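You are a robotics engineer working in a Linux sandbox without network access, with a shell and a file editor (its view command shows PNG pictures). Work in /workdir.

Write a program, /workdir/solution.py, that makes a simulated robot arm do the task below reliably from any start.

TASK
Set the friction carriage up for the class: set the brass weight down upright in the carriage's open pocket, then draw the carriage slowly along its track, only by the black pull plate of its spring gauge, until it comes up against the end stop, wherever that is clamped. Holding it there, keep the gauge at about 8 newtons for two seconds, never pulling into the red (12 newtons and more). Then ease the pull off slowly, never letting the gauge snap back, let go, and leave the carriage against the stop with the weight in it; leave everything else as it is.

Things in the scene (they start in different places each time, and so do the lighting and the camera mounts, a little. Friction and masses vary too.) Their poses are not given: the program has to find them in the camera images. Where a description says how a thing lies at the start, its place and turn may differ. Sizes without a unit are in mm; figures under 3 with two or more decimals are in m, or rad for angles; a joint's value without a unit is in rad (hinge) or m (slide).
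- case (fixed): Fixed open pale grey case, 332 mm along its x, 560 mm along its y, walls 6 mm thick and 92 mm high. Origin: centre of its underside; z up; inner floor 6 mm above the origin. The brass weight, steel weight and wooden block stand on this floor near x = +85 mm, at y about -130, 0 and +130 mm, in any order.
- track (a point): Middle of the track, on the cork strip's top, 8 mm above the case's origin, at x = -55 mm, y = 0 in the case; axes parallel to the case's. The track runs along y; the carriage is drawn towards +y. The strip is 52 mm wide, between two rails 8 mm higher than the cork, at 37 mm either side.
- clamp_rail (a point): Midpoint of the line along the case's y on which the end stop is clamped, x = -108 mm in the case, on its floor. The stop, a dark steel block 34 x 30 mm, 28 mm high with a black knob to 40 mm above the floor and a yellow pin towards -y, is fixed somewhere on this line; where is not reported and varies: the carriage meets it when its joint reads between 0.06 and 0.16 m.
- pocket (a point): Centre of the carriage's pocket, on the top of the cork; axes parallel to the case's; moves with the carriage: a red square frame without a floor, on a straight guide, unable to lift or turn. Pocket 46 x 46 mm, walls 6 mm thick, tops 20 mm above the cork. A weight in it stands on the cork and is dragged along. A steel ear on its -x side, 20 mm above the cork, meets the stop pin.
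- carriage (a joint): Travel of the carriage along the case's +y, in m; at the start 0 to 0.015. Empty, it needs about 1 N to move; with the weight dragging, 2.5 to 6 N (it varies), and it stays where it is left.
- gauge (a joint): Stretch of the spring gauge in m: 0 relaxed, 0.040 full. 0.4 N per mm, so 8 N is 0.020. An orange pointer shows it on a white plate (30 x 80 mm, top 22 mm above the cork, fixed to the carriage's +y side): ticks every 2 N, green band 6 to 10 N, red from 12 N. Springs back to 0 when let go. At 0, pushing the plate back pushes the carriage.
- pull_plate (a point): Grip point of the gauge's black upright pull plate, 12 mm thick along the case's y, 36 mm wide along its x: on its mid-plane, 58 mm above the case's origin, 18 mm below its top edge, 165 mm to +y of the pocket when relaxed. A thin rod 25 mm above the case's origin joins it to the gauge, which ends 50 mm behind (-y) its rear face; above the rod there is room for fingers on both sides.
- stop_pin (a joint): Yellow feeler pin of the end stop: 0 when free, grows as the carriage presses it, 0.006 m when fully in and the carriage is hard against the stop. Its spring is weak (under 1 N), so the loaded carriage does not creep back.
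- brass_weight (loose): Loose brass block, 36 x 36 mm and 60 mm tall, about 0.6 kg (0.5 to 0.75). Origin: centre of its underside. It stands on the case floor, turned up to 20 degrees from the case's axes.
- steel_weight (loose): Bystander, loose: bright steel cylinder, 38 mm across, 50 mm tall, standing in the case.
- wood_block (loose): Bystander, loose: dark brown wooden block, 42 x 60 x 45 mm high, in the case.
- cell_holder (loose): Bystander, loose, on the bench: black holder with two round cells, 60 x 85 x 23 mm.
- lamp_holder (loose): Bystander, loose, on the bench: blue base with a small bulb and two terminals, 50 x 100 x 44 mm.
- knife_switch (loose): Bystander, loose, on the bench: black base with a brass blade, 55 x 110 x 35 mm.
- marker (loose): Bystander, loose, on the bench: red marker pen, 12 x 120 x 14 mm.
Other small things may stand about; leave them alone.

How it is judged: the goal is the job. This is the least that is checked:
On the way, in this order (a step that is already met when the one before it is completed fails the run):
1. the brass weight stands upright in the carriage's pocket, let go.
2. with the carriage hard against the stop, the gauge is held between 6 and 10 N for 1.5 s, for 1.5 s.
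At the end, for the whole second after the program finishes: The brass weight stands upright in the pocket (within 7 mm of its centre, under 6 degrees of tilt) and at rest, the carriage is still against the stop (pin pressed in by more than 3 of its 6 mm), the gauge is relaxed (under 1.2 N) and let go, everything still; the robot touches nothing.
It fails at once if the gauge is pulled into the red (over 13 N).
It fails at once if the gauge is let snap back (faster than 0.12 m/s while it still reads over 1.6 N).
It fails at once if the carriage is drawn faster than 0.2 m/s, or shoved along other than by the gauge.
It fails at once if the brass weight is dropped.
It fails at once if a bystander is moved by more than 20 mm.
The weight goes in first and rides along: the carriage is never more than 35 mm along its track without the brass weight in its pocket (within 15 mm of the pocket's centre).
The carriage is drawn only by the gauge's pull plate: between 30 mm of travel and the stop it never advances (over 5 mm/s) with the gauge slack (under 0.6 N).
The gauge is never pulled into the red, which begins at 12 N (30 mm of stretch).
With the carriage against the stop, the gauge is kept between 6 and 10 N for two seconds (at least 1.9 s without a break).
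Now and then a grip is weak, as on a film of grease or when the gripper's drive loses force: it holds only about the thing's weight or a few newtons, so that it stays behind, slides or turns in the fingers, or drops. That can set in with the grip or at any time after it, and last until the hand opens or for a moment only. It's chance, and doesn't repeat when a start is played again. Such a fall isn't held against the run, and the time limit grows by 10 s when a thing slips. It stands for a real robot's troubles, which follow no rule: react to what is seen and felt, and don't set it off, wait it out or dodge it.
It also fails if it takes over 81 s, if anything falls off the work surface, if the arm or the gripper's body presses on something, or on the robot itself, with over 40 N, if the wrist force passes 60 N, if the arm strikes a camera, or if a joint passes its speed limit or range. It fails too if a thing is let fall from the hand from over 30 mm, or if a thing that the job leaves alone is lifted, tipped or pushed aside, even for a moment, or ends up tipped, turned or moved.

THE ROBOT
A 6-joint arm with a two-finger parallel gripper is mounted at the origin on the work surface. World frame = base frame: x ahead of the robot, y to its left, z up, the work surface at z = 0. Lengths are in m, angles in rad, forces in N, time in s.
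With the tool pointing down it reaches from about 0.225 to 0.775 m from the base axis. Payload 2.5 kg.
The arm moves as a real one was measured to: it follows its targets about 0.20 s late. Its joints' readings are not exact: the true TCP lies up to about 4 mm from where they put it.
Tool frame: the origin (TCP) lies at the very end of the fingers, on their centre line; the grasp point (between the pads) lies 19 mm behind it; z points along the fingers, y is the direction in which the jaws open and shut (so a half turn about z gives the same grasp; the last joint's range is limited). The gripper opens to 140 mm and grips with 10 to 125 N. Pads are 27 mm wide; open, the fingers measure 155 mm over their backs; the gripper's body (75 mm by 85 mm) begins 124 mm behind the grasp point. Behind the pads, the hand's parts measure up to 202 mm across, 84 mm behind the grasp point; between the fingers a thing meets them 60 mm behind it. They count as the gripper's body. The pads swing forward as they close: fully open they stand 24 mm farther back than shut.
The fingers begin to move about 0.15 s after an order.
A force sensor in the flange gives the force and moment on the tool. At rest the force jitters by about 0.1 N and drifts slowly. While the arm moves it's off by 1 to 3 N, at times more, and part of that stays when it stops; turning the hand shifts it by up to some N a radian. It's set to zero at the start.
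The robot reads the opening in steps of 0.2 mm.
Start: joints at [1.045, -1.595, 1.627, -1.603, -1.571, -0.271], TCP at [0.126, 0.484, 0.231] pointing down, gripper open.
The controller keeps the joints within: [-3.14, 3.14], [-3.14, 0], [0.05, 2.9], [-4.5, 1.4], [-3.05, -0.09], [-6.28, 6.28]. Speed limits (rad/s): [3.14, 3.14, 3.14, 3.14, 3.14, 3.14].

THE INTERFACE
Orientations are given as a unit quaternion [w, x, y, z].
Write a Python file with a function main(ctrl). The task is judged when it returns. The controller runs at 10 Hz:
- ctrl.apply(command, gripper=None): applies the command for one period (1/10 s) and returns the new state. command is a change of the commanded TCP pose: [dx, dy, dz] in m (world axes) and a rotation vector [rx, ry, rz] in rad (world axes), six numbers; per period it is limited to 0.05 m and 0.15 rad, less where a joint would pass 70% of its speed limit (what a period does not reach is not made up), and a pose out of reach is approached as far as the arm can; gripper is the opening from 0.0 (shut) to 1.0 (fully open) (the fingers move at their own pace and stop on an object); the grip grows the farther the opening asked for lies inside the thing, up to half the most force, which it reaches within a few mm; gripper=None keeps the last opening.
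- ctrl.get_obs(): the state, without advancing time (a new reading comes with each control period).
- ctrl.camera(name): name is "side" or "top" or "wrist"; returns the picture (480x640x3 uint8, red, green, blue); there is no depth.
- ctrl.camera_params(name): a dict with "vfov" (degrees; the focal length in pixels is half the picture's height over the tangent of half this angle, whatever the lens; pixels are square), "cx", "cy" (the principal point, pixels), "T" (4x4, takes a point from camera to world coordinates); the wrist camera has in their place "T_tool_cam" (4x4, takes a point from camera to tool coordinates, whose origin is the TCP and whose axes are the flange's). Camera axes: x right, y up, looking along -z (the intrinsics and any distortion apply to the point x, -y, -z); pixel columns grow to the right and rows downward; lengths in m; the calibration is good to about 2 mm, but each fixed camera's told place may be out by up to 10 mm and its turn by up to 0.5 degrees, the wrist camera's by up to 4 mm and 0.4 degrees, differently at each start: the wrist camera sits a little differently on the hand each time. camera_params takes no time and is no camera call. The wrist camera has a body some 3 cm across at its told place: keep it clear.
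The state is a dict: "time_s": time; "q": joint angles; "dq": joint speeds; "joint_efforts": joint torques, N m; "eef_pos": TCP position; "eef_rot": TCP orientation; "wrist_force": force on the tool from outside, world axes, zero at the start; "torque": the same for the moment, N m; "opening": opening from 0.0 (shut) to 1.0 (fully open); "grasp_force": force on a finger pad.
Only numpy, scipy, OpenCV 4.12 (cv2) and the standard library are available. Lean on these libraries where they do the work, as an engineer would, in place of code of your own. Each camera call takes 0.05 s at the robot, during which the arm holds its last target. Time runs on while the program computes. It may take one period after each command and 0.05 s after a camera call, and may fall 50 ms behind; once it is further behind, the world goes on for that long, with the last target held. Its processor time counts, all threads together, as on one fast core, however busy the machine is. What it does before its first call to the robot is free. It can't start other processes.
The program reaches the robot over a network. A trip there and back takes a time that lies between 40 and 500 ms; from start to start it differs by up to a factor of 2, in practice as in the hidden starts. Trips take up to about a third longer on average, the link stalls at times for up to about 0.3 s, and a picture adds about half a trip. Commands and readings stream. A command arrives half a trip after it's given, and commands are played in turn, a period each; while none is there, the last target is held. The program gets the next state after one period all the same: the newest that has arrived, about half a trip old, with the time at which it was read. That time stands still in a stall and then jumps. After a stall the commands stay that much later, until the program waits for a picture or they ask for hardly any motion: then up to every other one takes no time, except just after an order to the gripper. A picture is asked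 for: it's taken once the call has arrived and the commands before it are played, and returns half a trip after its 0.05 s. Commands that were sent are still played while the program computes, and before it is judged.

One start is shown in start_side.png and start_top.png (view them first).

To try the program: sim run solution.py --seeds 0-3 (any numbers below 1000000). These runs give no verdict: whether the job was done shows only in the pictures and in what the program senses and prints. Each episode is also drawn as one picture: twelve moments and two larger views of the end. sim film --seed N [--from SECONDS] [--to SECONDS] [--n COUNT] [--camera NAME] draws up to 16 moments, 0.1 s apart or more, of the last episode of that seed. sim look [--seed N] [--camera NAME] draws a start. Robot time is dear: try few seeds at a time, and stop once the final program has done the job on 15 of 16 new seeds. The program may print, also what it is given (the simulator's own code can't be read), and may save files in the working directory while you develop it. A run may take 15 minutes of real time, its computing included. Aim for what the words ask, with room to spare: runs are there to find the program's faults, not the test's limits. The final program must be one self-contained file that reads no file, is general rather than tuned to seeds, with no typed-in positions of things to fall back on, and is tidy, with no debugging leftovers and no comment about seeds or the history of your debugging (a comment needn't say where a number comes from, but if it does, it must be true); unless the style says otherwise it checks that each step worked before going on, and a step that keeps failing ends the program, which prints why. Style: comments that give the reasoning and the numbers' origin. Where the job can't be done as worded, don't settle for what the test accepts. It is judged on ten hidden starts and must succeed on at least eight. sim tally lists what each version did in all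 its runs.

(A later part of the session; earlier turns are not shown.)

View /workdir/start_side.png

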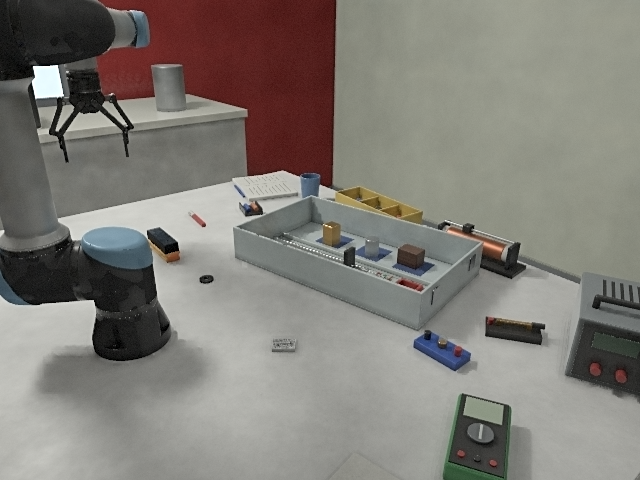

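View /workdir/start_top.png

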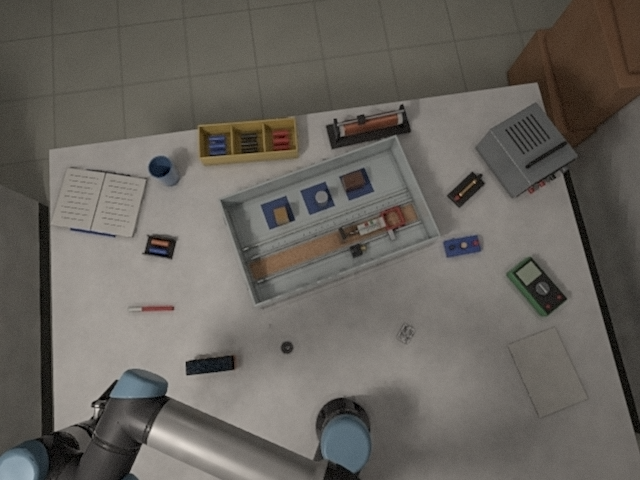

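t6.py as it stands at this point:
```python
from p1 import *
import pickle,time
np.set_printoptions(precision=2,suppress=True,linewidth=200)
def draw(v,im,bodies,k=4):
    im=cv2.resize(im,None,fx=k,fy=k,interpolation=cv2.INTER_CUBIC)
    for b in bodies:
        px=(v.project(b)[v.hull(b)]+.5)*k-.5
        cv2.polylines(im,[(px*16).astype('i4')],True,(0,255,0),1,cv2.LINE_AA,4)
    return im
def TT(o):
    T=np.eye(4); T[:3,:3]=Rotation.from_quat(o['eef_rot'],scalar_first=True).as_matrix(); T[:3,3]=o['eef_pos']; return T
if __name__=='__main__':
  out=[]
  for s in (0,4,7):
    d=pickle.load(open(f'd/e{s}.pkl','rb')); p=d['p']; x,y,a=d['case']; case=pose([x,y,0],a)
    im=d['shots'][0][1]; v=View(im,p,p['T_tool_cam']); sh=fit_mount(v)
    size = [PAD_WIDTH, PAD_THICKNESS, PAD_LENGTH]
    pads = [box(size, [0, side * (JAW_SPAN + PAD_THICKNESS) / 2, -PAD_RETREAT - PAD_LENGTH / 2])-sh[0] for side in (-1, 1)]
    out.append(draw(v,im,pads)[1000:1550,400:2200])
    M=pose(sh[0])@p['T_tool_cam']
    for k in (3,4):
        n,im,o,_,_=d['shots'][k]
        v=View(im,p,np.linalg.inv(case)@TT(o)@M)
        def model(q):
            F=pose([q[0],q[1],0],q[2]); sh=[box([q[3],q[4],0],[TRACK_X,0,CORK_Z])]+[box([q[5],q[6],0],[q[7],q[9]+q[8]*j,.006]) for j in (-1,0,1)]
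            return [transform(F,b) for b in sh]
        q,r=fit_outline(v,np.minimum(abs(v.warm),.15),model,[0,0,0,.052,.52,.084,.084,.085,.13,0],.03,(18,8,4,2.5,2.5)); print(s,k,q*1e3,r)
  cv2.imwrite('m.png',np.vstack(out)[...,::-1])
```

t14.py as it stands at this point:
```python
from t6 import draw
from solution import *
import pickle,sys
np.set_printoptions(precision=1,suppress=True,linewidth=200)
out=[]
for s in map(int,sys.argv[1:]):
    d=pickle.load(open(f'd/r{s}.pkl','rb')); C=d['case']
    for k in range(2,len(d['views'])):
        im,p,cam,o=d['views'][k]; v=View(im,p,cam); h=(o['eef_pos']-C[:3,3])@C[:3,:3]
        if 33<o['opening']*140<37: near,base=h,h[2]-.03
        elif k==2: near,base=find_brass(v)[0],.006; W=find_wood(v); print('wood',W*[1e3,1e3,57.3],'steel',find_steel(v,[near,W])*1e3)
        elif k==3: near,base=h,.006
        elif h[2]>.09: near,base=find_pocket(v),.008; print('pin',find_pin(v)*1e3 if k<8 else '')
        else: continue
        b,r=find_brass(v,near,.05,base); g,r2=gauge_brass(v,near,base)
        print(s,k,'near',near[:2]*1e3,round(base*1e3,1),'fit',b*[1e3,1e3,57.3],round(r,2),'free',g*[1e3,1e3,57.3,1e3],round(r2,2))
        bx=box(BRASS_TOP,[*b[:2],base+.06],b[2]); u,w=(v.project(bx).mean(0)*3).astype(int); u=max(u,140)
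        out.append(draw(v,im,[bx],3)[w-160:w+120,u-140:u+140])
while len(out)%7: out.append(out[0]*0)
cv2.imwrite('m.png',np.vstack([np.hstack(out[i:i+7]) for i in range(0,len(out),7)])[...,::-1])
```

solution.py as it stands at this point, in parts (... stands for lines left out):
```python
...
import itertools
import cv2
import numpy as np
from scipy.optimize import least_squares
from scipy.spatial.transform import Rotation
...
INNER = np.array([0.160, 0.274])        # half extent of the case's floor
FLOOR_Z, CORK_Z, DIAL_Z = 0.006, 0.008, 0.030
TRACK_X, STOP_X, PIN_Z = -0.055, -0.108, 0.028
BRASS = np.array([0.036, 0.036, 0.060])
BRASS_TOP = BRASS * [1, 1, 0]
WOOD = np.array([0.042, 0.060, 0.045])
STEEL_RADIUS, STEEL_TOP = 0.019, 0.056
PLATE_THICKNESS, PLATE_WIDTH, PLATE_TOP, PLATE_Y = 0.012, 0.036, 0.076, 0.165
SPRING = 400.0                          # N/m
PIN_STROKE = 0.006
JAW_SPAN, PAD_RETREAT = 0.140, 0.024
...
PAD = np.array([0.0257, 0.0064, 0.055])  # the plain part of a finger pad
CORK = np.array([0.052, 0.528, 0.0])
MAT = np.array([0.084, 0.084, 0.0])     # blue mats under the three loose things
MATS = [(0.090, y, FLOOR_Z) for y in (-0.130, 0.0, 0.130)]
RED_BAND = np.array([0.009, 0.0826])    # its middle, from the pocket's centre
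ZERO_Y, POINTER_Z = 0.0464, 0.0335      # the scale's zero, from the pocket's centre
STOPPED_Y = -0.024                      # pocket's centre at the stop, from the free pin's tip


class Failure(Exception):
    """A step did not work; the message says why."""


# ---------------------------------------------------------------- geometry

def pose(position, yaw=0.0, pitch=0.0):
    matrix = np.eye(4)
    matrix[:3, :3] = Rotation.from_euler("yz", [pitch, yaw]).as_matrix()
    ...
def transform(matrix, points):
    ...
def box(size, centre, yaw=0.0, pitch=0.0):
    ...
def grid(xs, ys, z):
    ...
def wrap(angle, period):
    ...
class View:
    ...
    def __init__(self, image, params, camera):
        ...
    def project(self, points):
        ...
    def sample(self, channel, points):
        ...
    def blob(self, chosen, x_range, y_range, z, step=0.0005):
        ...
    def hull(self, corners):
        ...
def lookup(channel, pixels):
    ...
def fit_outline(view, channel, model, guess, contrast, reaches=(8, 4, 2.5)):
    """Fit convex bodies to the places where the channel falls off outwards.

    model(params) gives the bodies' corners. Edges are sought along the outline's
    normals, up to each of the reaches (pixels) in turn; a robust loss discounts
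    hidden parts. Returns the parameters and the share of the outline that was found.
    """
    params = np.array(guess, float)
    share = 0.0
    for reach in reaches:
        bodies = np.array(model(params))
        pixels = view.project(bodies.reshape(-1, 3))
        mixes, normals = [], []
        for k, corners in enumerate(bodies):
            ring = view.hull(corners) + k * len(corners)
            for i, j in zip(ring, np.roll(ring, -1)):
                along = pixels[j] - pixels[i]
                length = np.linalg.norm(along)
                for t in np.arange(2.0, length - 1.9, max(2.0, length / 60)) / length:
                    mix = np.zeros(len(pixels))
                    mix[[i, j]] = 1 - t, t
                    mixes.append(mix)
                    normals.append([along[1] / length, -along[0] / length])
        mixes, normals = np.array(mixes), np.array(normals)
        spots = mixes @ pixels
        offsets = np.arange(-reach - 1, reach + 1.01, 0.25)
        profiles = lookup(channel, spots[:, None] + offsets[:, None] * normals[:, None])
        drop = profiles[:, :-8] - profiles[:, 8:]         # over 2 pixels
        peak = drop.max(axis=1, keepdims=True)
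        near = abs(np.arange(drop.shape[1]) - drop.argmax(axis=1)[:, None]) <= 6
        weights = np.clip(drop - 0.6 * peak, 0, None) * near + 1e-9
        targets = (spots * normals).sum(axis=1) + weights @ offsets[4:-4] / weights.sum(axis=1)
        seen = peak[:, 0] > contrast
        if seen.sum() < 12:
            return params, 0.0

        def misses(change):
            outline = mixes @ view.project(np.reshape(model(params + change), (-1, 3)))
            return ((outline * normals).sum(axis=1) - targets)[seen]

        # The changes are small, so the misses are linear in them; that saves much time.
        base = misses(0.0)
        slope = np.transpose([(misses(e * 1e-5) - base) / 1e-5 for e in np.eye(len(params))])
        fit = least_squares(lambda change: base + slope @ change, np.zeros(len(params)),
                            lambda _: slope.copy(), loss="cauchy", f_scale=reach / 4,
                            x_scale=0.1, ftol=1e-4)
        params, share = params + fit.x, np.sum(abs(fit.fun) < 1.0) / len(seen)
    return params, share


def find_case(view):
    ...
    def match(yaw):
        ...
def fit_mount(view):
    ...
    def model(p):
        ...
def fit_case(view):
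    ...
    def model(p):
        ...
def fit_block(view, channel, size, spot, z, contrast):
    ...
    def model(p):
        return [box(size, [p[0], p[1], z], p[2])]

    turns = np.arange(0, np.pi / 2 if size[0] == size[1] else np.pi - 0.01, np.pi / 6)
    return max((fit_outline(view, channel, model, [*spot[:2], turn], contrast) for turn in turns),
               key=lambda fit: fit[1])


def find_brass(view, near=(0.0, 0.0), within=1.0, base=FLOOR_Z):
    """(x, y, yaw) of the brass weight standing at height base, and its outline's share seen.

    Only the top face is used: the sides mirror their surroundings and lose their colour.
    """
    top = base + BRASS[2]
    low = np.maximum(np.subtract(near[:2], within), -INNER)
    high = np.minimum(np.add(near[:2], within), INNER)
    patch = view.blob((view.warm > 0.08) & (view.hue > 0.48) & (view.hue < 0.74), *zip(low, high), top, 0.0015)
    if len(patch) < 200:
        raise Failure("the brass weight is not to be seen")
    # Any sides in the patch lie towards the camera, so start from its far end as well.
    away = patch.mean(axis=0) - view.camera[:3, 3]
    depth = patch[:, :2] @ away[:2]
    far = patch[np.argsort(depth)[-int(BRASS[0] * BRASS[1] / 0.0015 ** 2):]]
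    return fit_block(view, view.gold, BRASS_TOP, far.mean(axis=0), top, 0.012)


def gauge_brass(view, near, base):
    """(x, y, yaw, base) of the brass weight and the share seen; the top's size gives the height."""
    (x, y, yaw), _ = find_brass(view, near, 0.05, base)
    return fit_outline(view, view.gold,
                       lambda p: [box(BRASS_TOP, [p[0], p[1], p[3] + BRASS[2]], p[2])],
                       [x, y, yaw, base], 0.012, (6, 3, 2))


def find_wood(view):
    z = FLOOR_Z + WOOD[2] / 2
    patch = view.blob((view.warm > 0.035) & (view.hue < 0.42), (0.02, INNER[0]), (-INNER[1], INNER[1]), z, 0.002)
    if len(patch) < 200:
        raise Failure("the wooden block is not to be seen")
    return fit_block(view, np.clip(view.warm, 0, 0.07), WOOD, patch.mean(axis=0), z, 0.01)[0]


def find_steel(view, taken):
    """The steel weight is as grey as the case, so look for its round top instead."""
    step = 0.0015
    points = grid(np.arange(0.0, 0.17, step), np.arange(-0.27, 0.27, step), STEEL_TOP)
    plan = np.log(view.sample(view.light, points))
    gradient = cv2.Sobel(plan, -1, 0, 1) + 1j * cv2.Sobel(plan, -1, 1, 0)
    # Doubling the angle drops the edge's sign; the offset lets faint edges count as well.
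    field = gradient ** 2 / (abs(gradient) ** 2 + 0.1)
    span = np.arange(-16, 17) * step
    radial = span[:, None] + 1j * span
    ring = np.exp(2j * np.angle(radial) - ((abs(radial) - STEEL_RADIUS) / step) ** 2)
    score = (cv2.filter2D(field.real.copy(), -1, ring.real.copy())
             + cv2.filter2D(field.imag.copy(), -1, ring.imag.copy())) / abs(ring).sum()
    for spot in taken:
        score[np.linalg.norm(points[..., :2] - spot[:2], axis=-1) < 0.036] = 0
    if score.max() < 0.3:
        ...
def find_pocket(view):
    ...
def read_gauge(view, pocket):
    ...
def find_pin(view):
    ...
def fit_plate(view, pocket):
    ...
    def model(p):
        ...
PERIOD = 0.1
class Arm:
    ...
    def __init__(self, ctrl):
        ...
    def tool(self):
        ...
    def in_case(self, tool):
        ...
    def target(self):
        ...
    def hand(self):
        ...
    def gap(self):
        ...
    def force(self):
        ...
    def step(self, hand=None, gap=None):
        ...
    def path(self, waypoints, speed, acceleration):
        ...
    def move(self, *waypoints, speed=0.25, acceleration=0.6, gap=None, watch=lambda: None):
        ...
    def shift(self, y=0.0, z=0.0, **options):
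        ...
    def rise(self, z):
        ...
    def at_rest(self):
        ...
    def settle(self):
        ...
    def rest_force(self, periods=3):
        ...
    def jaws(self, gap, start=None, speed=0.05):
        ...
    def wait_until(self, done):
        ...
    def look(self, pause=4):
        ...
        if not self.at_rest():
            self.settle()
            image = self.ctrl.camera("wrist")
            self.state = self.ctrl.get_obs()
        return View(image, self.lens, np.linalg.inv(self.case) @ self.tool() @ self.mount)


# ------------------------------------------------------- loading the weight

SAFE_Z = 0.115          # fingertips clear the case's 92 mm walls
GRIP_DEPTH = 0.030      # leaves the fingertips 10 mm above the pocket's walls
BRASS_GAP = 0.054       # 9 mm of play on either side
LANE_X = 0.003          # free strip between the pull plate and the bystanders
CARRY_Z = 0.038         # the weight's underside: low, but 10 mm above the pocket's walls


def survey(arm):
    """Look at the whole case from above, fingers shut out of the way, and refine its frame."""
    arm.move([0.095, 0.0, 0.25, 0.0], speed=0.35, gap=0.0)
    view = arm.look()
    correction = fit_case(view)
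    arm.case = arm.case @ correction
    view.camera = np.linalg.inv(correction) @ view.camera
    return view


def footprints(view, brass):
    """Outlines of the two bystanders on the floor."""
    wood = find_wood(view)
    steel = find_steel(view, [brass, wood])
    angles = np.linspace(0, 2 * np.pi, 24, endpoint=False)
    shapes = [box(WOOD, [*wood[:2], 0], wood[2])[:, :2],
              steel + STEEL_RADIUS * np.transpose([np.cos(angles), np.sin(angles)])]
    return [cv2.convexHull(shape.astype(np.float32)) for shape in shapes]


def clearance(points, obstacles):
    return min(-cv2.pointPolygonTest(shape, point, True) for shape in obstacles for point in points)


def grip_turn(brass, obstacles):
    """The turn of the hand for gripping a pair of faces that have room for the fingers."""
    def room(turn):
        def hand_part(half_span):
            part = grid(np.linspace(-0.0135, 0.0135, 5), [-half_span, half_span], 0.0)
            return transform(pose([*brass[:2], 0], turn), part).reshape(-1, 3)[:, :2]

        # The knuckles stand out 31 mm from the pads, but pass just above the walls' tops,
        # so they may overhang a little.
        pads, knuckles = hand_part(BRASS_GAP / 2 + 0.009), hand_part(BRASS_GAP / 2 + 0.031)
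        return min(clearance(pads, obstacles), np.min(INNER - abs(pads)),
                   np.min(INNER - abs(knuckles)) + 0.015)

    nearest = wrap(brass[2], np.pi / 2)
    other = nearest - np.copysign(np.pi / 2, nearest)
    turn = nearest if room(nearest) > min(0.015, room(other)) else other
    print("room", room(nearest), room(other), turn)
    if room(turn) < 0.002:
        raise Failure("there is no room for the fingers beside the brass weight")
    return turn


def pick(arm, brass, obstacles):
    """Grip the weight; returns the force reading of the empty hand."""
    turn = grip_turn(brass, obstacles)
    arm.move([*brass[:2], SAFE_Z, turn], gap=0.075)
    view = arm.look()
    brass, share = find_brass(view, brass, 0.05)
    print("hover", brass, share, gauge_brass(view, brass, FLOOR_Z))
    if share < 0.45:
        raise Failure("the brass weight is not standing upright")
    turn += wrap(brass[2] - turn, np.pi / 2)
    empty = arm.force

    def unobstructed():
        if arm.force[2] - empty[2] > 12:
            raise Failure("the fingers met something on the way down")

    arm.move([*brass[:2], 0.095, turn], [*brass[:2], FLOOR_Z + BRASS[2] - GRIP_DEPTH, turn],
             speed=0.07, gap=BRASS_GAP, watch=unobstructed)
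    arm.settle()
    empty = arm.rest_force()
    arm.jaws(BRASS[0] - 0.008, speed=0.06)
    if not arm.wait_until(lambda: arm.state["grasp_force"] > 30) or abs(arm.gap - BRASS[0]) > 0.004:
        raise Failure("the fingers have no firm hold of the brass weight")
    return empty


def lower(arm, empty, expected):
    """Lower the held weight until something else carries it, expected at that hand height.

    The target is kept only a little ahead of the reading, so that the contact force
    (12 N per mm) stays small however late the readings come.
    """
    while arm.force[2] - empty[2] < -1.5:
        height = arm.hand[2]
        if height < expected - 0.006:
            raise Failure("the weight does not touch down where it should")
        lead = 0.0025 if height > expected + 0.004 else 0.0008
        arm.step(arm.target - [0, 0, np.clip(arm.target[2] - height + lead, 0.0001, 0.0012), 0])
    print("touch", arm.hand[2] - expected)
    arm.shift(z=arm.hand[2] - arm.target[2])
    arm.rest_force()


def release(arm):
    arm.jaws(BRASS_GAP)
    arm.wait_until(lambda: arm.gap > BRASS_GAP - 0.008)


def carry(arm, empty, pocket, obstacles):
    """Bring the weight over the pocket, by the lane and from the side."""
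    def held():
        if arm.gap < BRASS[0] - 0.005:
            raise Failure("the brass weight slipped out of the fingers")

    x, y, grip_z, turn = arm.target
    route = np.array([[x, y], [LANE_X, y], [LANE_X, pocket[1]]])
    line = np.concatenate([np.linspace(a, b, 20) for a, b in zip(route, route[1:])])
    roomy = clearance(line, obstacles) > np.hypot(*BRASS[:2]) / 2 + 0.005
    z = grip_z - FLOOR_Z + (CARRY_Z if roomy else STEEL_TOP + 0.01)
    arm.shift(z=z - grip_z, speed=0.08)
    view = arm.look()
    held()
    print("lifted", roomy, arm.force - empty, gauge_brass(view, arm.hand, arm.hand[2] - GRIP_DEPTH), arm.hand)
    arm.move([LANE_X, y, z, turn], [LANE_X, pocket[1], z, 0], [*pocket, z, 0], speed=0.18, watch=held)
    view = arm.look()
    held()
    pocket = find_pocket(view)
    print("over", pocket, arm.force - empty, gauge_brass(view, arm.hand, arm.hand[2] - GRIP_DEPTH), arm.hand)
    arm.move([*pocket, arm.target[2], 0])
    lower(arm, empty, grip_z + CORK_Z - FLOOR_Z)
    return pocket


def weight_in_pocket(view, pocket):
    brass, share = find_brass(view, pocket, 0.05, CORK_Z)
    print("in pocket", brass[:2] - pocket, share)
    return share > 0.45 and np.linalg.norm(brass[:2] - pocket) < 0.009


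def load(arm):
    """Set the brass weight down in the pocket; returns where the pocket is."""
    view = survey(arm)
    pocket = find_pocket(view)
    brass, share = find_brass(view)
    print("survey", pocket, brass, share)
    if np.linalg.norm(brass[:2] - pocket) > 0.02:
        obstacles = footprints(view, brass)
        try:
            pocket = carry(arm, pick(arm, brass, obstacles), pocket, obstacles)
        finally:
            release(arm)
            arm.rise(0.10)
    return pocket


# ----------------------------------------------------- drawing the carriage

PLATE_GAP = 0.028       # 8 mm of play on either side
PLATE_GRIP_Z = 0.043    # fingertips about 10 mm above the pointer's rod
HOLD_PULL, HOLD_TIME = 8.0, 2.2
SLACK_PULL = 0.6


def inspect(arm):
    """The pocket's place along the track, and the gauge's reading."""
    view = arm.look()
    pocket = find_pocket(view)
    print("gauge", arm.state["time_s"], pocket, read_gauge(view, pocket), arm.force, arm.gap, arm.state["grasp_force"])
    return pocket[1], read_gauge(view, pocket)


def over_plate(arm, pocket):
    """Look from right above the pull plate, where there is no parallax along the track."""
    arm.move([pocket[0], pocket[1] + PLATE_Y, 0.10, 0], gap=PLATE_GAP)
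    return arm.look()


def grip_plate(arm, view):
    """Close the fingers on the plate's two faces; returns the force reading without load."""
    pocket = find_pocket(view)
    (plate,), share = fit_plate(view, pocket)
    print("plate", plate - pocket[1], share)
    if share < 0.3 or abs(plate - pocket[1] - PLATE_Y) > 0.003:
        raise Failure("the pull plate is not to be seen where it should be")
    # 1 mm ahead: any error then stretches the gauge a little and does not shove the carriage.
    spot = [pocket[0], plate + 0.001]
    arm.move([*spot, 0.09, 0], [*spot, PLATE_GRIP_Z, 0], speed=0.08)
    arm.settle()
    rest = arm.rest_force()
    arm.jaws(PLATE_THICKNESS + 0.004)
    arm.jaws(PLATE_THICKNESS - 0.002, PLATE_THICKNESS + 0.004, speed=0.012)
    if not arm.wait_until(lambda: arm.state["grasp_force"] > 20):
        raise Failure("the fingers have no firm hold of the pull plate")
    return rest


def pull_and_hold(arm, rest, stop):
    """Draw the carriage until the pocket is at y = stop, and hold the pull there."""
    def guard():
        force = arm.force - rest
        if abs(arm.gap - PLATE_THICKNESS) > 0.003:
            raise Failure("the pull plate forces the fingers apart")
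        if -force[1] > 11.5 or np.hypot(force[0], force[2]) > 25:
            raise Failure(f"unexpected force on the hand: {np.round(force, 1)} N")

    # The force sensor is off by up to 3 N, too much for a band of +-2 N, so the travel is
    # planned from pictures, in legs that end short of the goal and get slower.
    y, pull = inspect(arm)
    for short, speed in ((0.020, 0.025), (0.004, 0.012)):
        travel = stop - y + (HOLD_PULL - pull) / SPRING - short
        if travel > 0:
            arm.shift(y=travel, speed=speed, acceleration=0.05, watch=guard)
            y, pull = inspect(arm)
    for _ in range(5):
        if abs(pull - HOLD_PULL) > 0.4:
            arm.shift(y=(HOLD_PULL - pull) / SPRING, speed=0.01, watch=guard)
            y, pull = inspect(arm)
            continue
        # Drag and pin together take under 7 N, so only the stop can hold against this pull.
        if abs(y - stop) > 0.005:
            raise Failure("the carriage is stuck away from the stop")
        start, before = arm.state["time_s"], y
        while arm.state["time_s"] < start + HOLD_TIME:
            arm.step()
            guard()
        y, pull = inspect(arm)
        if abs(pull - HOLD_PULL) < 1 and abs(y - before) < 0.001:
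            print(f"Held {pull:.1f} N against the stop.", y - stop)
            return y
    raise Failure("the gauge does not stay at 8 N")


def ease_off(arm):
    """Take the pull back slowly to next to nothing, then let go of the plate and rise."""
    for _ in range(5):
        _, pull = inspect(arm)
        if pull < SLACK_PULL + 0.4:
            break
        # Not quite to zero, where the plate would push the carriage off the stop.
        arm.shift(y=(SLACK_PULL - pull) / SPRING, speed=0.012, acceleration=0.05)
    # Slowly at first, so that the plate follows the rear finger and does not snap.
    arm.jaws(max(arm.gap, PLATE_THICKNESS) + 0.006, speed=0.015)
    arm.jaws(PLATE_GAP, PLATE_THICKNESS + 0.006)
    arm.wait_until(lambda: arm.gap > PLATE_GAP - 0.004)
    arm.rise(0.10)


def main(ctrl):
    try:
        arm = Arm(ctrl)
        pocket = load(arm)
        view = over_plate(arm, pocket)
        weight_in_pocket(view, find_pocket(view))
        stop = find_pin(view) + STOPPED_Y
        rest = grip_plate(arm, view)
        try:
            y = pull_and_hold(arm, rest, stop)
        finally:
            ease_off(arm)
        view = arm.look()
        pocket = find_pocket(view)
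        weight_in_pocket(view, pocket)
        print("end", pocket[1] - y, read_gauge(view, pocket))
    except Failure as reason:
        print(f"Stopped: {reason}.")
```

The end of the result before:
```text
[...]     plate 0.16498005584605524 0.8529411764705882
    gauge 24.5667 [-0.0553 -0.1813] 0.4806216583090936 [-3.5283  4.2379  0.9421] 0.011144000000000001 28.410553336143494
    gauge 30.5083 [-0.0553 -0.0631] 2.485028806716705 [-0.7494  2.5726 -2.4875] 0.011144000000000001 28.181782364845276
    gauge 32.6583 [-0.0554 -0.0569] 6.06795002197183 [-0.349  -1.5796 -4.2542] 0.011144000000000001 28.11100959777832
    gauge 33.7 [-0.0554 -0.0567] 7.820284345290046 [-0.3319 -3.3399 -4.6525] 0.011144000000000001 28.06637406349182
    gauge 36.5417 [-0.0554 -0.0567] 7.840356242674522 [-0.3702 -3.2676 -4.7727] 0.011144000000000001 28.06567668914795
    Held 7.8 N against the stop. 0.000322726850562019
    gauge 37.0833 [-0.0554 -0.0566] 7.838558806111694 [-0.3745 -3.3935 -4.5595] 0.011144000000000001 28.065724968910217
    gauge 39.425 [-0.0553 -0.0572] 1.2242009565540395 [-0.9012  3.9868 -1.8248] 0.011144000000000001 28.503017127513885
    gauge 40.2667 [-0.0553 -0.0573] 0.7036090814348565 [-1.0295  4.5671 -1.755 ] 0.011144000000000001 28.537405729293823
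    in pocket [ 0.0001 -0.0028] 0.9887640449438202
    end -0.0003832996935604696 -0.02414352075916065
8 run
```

```bash
cd /workdir; cat > t15.py <<'E'
from t6 import draw
from solution import *
import pickle
d=pickle.load(open('d/r6.pkl','rb')); im,p,cam,o=d['views'][-1]; v=View(im,p,cam)
m=(v.warm > 0.08) & (v.hue > 0.48) & (v.hue < 0.74)
o=[cv2.resize(I[170:340,30:230],None,fx=3,fy=3) for I in (im,cv2.cvtColor(m.astype('u1')*255,8),cv2.cvtColor(np.clip(v.gold*1500+60,0,255).astype('u1'),8))]
cv2.imwrite('m.png',np.hstack(o)[...,::-1])
E
python3 t15.py; ls pics | tail -3; ls pics/*_6.png
```

View /workdir/m.png

```text
look_5.png
look_6.png
look_7.png
pics/film_31_6.png
pics/look_6.png
```

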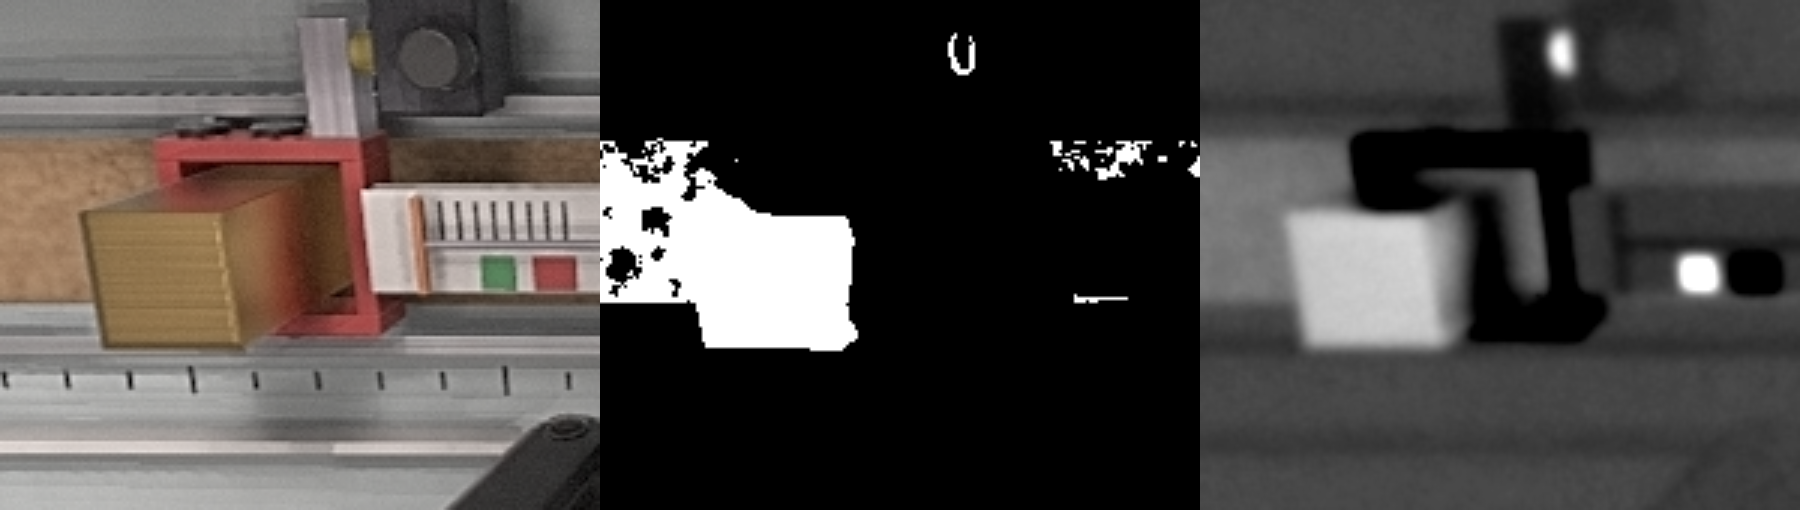

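```bash
cd /workdir; python3 - <<'E'
s=open('p1.py').read()
a=s.index("def find_brass"); b=s.index("def find_wood")
s=s[:a]+'''def find_brass(view, near=(0.0, 0.0), within=1.0, base=FLOOR_Z):
    """(x, y, yaw) of the brass weight standing at height base, and the outline's share seen.

    Only the top face is used: the sides mirror their surroundings and lose their colour.
    """
    step, top = 0.002, base + BRASS[2]
    low = np.maximum(np.subtract(near[:2], within), -INNER)
    high = np.minimum(np.add(near[:2], within), INNER)
    points = grid(np.arange(low[0], high[0], step), np.arange(low[1], high[1], step), top)
    # The most golden disc of the weight's size; the cap keeps the small pin from winning.
    golden = np.clip(view.sample(view.gold / view.light, points), 0, 0.2)
    disc = cv2.getStructuringElement(cv2.MORPH_ELLIPSE, (19, 19))
    score = cv2.filter2D(golden, -1, disc / disc.sum(), borderType=cv2.BORDER_CONSTANT)
    return fit_block(view, view.gold, BRASS_TOP, points.reshape(-1, 3)[score.argmax()], top, 0.012)


def measure_brass(view, near, base):
    """(x, y, yaw, base) of the brass weight and the share seen; its size shows its height."""
    def model(p):
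        return [box(BRASS_TOP, [p[0], p[1], p[3] + BRASS[2]], p[2])]

    brass, _ = find_brass(view, near, 0.06, base)
    return fit_outline(view, view.gold, model, [*brass, base], 0.012, (6, 3, 2))


def slide_in_hand(view, hand):
    """How far the held weight has sunk in the fingers; infinite if its top does not fit."""
    def model(p):
        return [box(BRASS_TOP, [hand[0], hand[1], hand[2] + GRIP_DEPTH - p[0]], hand[3])]

    (slide,), share = max((fit_outline(view, view.gold, model, [start], 0.012, (4, 2.5))
                           for start in (0.0, 0.01, 0.02)), key=lambda fit: fit[1])
    print("slide", slide, share)
    return slide if share > 0.3 else np.inf


def weight_in_pocket(view):
    """On the pocket's rim, or tipped, the top would show well over 10 mm from this place."""
    pocket = find_pocket(view)
    brass, share = find_brass(view, pocket, 0.05, CORK_Z)
    print("in pocket", brass[:2] - pocket, share)
    return share > 0.4 and np.max(abs(brass[:2] - pocket)) < 0.007


'''+s[b:]
s=s.replace('''        params, share = params + fit.x,''','''        if np.max(abs(slope @ fit.x)) > 4 * reach:
            return params, 0.0
        params, share = params + fit.x,''')
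s=s.replace('''

class Failure''','''
# Chosen grips. The weight is held by its top 30 mm, which leaves the fingertips 10 mm above
# the pocket's walls; on the pull plate they stay about 10 mm above the pointer's rod.
GRIP_DEPTH, PLATE_GRIP_Z = 0.030, 0.043
BRASS_GAP, PLATE_GAP = 0.054, 0.028     # open jaws: 8 to 9 mm of play on either side


class Failure''',1)
open('p1.py','w').write(s)
s=open('p2.py').read()
s=s[:s.index("# ------------------------------------------------------- loading")]
s+='''# ------------------------------------------------------- loading the weight

SAFE_Z = 0.115          # fingertips clear the case's 92 mm walls
LANE_X = 0.003          # free strip between the pull plate and the bystanders
RAILS_X = 0.042         # a weight nearer the track than this stands on a rail or the rib
# The weight is carried low, so that a slip is only a short fall. Heights of its underside:
LANE_Z = 0.034          # the rib along the lane was felt to be 18 mm high
CROSSING_Z = 0.044      # the pocket's walls reach 28 mm


def survey(arm):
    """Look at the whole case from above, fingers shut out of the way, and refine its frame."""
    arm.move([0.095, 0.0, 0.25, 0.0], speed=0.35, gap=0.0)
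    view = arm.look()
    correction = fit_case(view)
    arm.case = arm.case @ correction
    view.camera = np.linalg.inv(correction) @ view.camera
    return view


def footprints(view, brass):
    """Outlines of the two bystanders on the floor."""
    wood = find_wood(view)
    steel = find_steel(view, [brass, wood])
    angles = np.linspace(0, 2 * np.pi, 24, endpoint=False)
    shapes = [box(WOOD, [*wood[:2], 0], wood[2])[:, :2],
              steel + STEEL_RADIUS * np.transpose([np.cos(angles), np.sin(angles)])]
    return [cv2.convexHull(shape.astype(np.float32)) for shape in shapes]


def clearance(points, obstacles):
    return min(-cv2.pointPolygonTest(shape, point, True) for shape in obstacles for point in points)


def grip_turn(brass, obstacles):
    """The turn of the hand for gripping a pair of faces that have room for the fingers."""
    def room(turn):
        def hand_part(half_span):
            part = grid(np.linspace(-0.0135, 0.0135, 5), [-half_span, half_span], 0.0)
            return transform(pose([*brass[:2], 0], turn), part).reshape(-1, 3)[:, :2]

        # The knuckles stand out 31 mm from the pads, but pass just above the walls' tops,
        # so they may overhang a little.
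        pads, knuckles = hand_part(BRASS_GAP / 2 + 0.009), hand_part(BRASS_GAP / 2 + 0.031)
        return min(clearance(pads, obstacles), np.min(INNER - abs(pads)),
                   np.min(INNER - abs(knuckles)) + 0.015)

    first = wrap(brass[2], np.pi / 2)
    second = first - np.copysign(np.pi / 2, first)
    if brass[0] < RAILS_X:
        # It may lean across the rails; jaws closing that way set it straight.
        first, second = second, first
    turn = first if room(first) > min(0.015, room(second)) else second
    print("room", room(first), room(second), turn)
    if room(turn) < 0.002:
        raise Failure("there is no room for the fingers beside the brass weight")
    return turn


def reach_for_weight(arm, brass, obstacles):
    """Put the open fingers round the weight; returns the height it stands at."""
    turn = grip_turn(brass, obstacles)
    arm.move([*brass[:2], SAFE_Z, turn], gap=0.075)
    view = arm.look()
    (*_, base), _ = measure_brass(view, brass, FLOOR_Z)
    print("base", base)
    if base < FLOOR_Z - 0.016:          # lying down, its top is 24 mm lower
        raise Failure("the brass weight has fallen over")
    base = max(base, FLOOR_Z) if brass[0] < RAILS_X else FLOOR_Z
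    brass, share = find_brass(view, brass, 0.06, base)
    print("hover", brass, share)
    if share < 0.45:
        raise Failure("the top of the brass weight is not to be made out")
    turn += wrap(brass[2] - turn, np.pi / 2)
    before = arm.force

    def unobstructed():
        if arm.force[2] - before[2] > 12:
            raise Failure("the fingers met something on the way down")

    arm.move([*brass[:2], 0.1, turn], [*brass[:2], base + BRASS[2] - GRIP_DEPTH, turn],
             speed=0.07, gap=BRASS_GAP, watch=unobstructed)
    arm.settle()
    return base


def hanging(arm, empty):
    """Whether the hand carries the weight, which is 5 N or more."""
    return arm.force[2] - empty[2] < -1.5


def lower(arm, empty, expected):
    """Lower the weight until something else carries it, expected at that hand height.

    The target is kept only a little ahead of the reading, so that the contact force
    (12 N per mm) stays small however late the readings come.
    """
    while hanging(arm, empty):
        height = arm.hand[2]
        if arm.target[2] < expected - 0.01:
            raise Failure("the weight does not touch down where it should")
        lead = 0.003 if height > expected + 0.004 else 0.0008
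        arm.step(arm.target - [0, 0, np.clip(arm.target[2] - height + lead, 0.0001, 0.0015), 0])
    print("touch", arm.hand[2] - expected)
    arm.shift(z=arm.hand[2] - arm.target[2])
    arm.rest_force()


def transfer(arm, base, pocket, obstacles):
    """Close the fingers on the weight and set it down in the pocket, or else back in its place."""
    x, y, grip_z, turn = arm.target
    above = grip_z - base               # the hand over the weight's underside
    empty = arm.rest_force()
    arm.jaws(BRASS[0] - 0.008, speed=0.06)
    if not arm.wait_until(lambda: arm.state["grasp_force"] > 30) or abs(arm.gap - BRASS[0]) > 0.005:
        raise Failure("the fingers have no firm hold of the brass weight")

    line = np.vstack([np.linspace([x, y], [LANE_X, y]), np.linspace([LANE_X, y], [LANE_X, pocket[1]])])
    roomy = clearance(line, obstacles) > np.hypot(*BRASS[:2]) / 2 + 0.005
    lane = above + max(LANE_Z if roomy else STEEL_TOP + 0.01, base + 0.015)
    crossing = max(lane, above + CROSSING_Z)
    route = [[x, y, lane, turn], [LANE_X, y, lane, turn],
             [LANE_X, pocket[1], crossing, 0], [*pocket, crossing, 0]]

    def held():
        if arm.gap < BRASS[0] - 0.005:
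            raise Failure("the brass weight slipped out of the fingers")

    # First a trial lift, over the spot where a slip does no harm.
    arm.move(route[0], speed=0.08)
    slide = slide_in_hand(arm.look(), arm.hand)
    if not hanging(arm, empty) or abs(slide) > 0.007:
        lower(arm, empty, grip_z)
        raise Failure("the brass weight slid in the fingers")

    arm.move(*route[1:], speed=0.18, watch=held)
    view = arm.look()
    held()
    slide = slide_in_hand(view, arm.hand)
    if np.isfinite(slide):
        sag = arm.hand - arm.target
        arm.move([*(find_pocket(view) - sag[:2]), crossing, 0])
        seated = above + CORK_Z + max(slide - 0.003, 0)
        lower(arm, empty, seated)
        if arm.hand[2] < seated + 0.008 or weight_in_pocket(arm.look()):
            return
        arm.rise(crossing)
        arm.settle()
    if hanging(arm, empty):
        arm.move(*route[::-1], speed=0.18, watch=held)
        arm.settle()
        lower(arm, empty, grip_z)
    raise Failure("the brass weight did not go into the pocket")


def load(arm):
    """Get the weight into the pocket; returns the view from above the pull plate."""
    view = survey(arm)
    pocket = find_pocket(view)
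    brass, share = find_brass(view)
    print("survey", pocket, brass, share)
    if np.linalg.norm(brass[:2] - pocket) > 0.02:       # else it has slipped in by itself
        obstacles = footprints(view, brass)
        try:
            transfer(arm, reach_for_weight(arm, brass, obstacles), pocket, obstacles)
        finally:
            arm.jaws(BRASS_GAP)
            arm.wait_until(lambda: arm.gap > BRASS_GAP - 0.008)
            arm.rise(SAFE_Z)
    view = over_plate(arm, pocket)
    if not weight_in_pocket(view):
        raise Failure("the brass weight does not stand in the pocket")
    return view


# ----------------------------------------------------- drawing the carriage

HOLD_PULL, HOLD_TIME = 8.0, 2.2
SLACK_PULL = 0.6        # not quite zero, where the plate would push the carriage off the stop


def inspect(arm):
    """The pocket's place along the track, and the gauge's reading."""
    view = arm.look()
    pocket = find_pocket(view)
    print("gauge", arm.state["time_s"], pocket, read_gauge(view, pocket), arm.force, arm.gap, arm.state["grasp_force"])
    return pocket[1], read_gauge(view, pocket)


def over_plate(arm, pocket):
    """Look from right above the pull plate, where there is no parallax along the track."""
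    arm.move([pocket[0], pocket[1] + PLATE_Y, SAFE_Z, 0], gap=PLATE_GAP)
    return arm.look()


def reach_for_plate(arm, view):
    pocket = find_pocket(view)
    (plate,), share = fit_plate(view, pocket)
    print("plate", plate - pocket[1], share)
    if share < 0.3 or abs(plate - pocket[1] - PLATE_Y) > 0.003:
        plate = pocket[1] + PLATE_Y     # lost in a shadow; the gauge is relaxed, so this is near
    # 1 mm ahead: any error then stretches the gauge a little and does not shove the carriage.
    spot = [pocket[0], plate + 0.001]
    arm.move([*spot, 0.1, 0], [*spot, PLATE_GRIP_Z, 0], speed=0.08)
    arm.settle()


def pull_and_hold(arm, stop):
    """Grip the plate, draw the carriage until the pocket is at y = stop, and hold the pull there."""
    rest = arm.rest_force()
    # Closing 2 mm into the plate gives about 30 N: firm, yet able to yield sideways.
    arm.jaws(PLATE_THICKNESS + 0.004)
    arm.jaws(PLATE_THICKNESS - 0.002, PLATE_THICKNESS + 0.004, speed=0.012)
    if not arm.wait_until(lambda: arm.state["grasp_force"] > 20):
        raise Failure("the fingers have no firm hold of the pull plate")

    def guard():
        force = arm.force - rest
        if abs(arm.gap - PLATE_THICKNESS) > 0.003 or arm.state["grasp_force"] < 10:
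            raise Failure("the grip on the pull plate gives way")
        if -force[1] > 11.5 or np.hypot(force[0], force[2]) > 25:
            raise Failure(f"unexpected force on the hand: {np.round(force, 1)} N")

    # The force sensor is off by up to 3 N, too much for a band of +-2 N, so the travel is
    # planned from pictures, in legs that end short of the goal and get slower.
    y, pull = inspect(arm)
    for short, speed in ((0.020, 0.025), (0.003, 0.012)):
        travel = stop - y + (HOLD_PULL - pull) / SPRING - short
        if travel > 0:
            arm.shift(y=travel, speed=speed, acceleration=0.05, watch=guard)
            y, pull = inspect(arm)
    for _ in range(6):
        if abs(pull - HOLD_PULL) > 0.4:
            arm.shift(y=(HOLD_PULL - pull) / SPRING, speed=0.01, watch=guard)
            y, pull = inspect(arm)
            continue
        # Drag and pin together take under 7 N, so only the stop should hold against this pull.
        if abs(y - stop) > 0.005:
            raise Failure("the carriage is stuck away from the stop")
        start, before = arm.state["time_s"], y
        while arm.state["time_s"] < start + HOLD_TIME:
            arm.step()
            guard()
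        y, pull = inspect(arm)
        if abs(pull - HOLD_PULL) < 1 and abs(y - before) < 0.001:
            print(f"Held {pull:.1f} N against the stop.")
            return y
    raise Failure("the gauge does not stay at 8 N")


def ease_off(arm):
    """Take the pull back slowly to next to nothing, then let go of the plate and rise."""
    for _ in range(6):
        _, pull = inspect(arm)
        if pull < SLACK_PULL + 0.4:
            break
        # Fingers that were forced apart close again on the way, which takes travel too.
        forced = max(arm.gap - PLATE_THICKNESS, 0) / 2
        arm.shift(y=(SLACK_PULL - pull) / SPRING - forced, speed=0.012, acceleration=0.05)
    else:
        raise Failure("the gauge does not relax")
    # Slowly at first, so that the plate follows the rear finger and does not snap.
    loose = arm.gap + 0.007
    arm.jaws(loose, speed=0.015)
    arm.jaws(max(PLATE_GAP, loose), loose)
    arm.wait_until(lambda: arm.gap > PLATE_GAP - 0.004)
    arm.rise(SAFE_Z)


def draw(arm, stop):
    """Draw, hold and let go; starts and ends above the pull plate."""
    reach_for_plate(arm, arm.look(pause=0))
    try:
        held_at = pull_and_hold(arm, stop)
    finally:
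        ease_off(arm)
    view = arm.look()
    pocket = find_pocket(view)
    print("end", pocket[1] - held_at, read_gauge(view, pocket))
    if pocket[1] < held_at - 0.002:
        raise Failure("the carriage has left the stop")
    return view


def persist(step, *arguments, tries=3):
    """Run a step, which leaves the hand open and clear if it fails, until it works."""
    for _ in range(tries):
        try:
            return step(*arguments)
        except Failure as reason:
            print(f"{step.__name__}: {reason}.")
    raise Failure(f"{step.__name__} failed {tries} times")


def main(ctrl):
    try:
        arm = persist(Arm, ctrl)
        view = persist(load, arm, tries=4)
        view = persist(draw, arm, find_pin(view) + STOPPED_Y)
        if not weight_in_pocket(view) or read_gauge(view, find_pocket(view)) > 1.0:
            raise Failure("at the end, the weight or the gauge is not as it should be")
        print("Done: the loaded carriage rests against the stop with the gauge relaxed.")
    except Failure as reason:
        print(f"Stopped: {reason}.")
'''
open('p2.py','w').write(s)
E
cat p1.py p2.py > solution.py
cat > t14.py <<'E'
from solution import *
import pickle,sys
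np.set_printoptions(precision=4,suppress=True,linewidth=200)
for s in map(int,sys.argv[1:]):
    d=pickle.load(open(f'd/r{s}.pkl','rb')); C=d['case']; print('--',s)
    for k in range(2,len(d['views'])):
        im,p,cam,o=d['views'][k]; v=View(im,p,cam); h=(o['eef_pos']-C[:3,3])@C[:3,:3]
        R=C[:3,:3].T@Rotation.from_quat(o['eef_rot'],scalar_first=True).as_matrix(); h=np.r_[h,np.arctan2(-R[1,0],-R[0,0])]
        if 33<o['opening']*140<37: slide_in_hand(v,h)
        elif k==2: print(find_brass(v))
        elif k==3: print(measure_brass(v,h,.006))
        elif h[2]>.09: weight_in_pocket(v)
E
python3 t14.py 1 2 3 4 5 6 7 8 9
```

```text
-- 1
(array([ 0.0709, -0.1191,  0.2164]), np.float64(1.0))
(array([ 0.0703, -0.1201,  0.2143,  0.0028]), np.float64(1.0))
slide 0.002171167621350347 0.5405405405405406
slide 0.005406115855745985 0.4351851851851852
in pocket [-0.0011  0.0014] 0.8977272727272727
in pocket [-0.001  -0.0028] 0.8539325842696629
-- 2
(array([0.0751, 0.0322, 1.3875]), np.float64(0.9821428571428571))
(array([ 0.0751,  0.0316, -0.1847,  0.0049]), np.float64(1.0))
slide 0.0016188324739568314 0.5315315315315315
slide 0.0014381537046506644 0.7567567567567568
in pocket [-0.0008  0.002 ] 0.9885057471264368
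in pocket [-0.0013 -0.0028] 0.9885057471264368
-- 3
(array([ 0.0842, -0.132 ,  0.1766]), np.float64(1.0))
(array([ 0.0838, -0.1331,  0.1688,  0.0032]), np.float64(1.0))
slide 0.005732191585949672 0.47706422018348627
slide 0.004496743266294351 0.5945945945945946
in pocket [-0.0009  0.0011] 0.9887640449438202
in pocket [-0.0005 -0.0037] 0.9887640449438202
-- 4
(array([0.0644, 0.0252, 0.0824]), np.float64(0.9642857142857143))
(array([ 0.0658,  0.0258,  1.6598, -0.001 ]), np.float64(0.9493670886075949))
slide 0.0013124432540038513 0.6486486486486487
slide 0.001843179189568263 0.6090909090909091
in pocket [-0.0006  0.0007] 0.8023255813953488
in pocket [-0.0004 -0.0027] 0.7816091954022989
-- 5
(array([ 0.11  , -0.141 ,  1.6499]), np.float64(1.0))
(array([ 0.1105, -0.1432,  0.0808,  0.0018]), np.float64(1.0))
slide 0.0014689281404752 0.6576576576576577
slide 0.0013846130447887047 0.6306306306306306
in pocket [-0.001   0.0021] 0.9101123595505618
in pocket [-0.0012 -0.0029] 0.9545454545454546
-- 6
(array([ 0.0729,  0.0244, -0.4175]), np.float64(1.0))
(array([ 0.0719,  0.0244, -0.4123,  0.0063]), np.float64(1.0))
slide 0.001492624819882556 0.6696428571428571
slide 0.0009837116167335119 0.5752212389380531
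in pocket [-0.0005  0.0015] 0.7865168539325843
in pocket [-0.0012 -0.0026] 0.7865168539325843
-- 7
(array([ 0.1102, -0.1582,  0.8121]), np.float64(0.7962962962962963))
(array([ 0.1077, -0.1607,  0.816 ,  0.0066]), np.float64(1.0))
slide 0.0029690621581794432 0.7027027027027027
slide 0.0041666358617572855 0.6936936936936937
in pocket [-0.0016  0.0018] 0.9545454545454546
in pocket [-0.001 -0.003] 0.9775280898876404
-- 8
(array([ 0.1015, -0.1326, -0.5257]), np.float64(1.0))
(array([ 0.1007, -0.1363,  1.044 ,  0.0018]), np.float64(1.0))
slide 0.0014929991671651381 0.5315315315315315
slide 0.0019232221979838936 0.5945945945945946
in pocket [-0.0016  0.0022] 0.7954545454545454
in pocket [-0.0017 -0.0028] 0.8314606741573034
-- 9
(array([0.1064, 0.2039, 0.5673]), np.float64(0.9272727272727272))
(array([0.1071, 0.2046, 0.5717, 0.0034]), np.float64(0.8888888888888888))
slide 0.002218195553321551 0.5315315315315315
slide 0.00028608467768262685 0.5855855855855856
in pocket [-0.      0.0022] 0.9772727272727273
in pocket [ 0.0001 -0.0028] 0.9887640449438202
```

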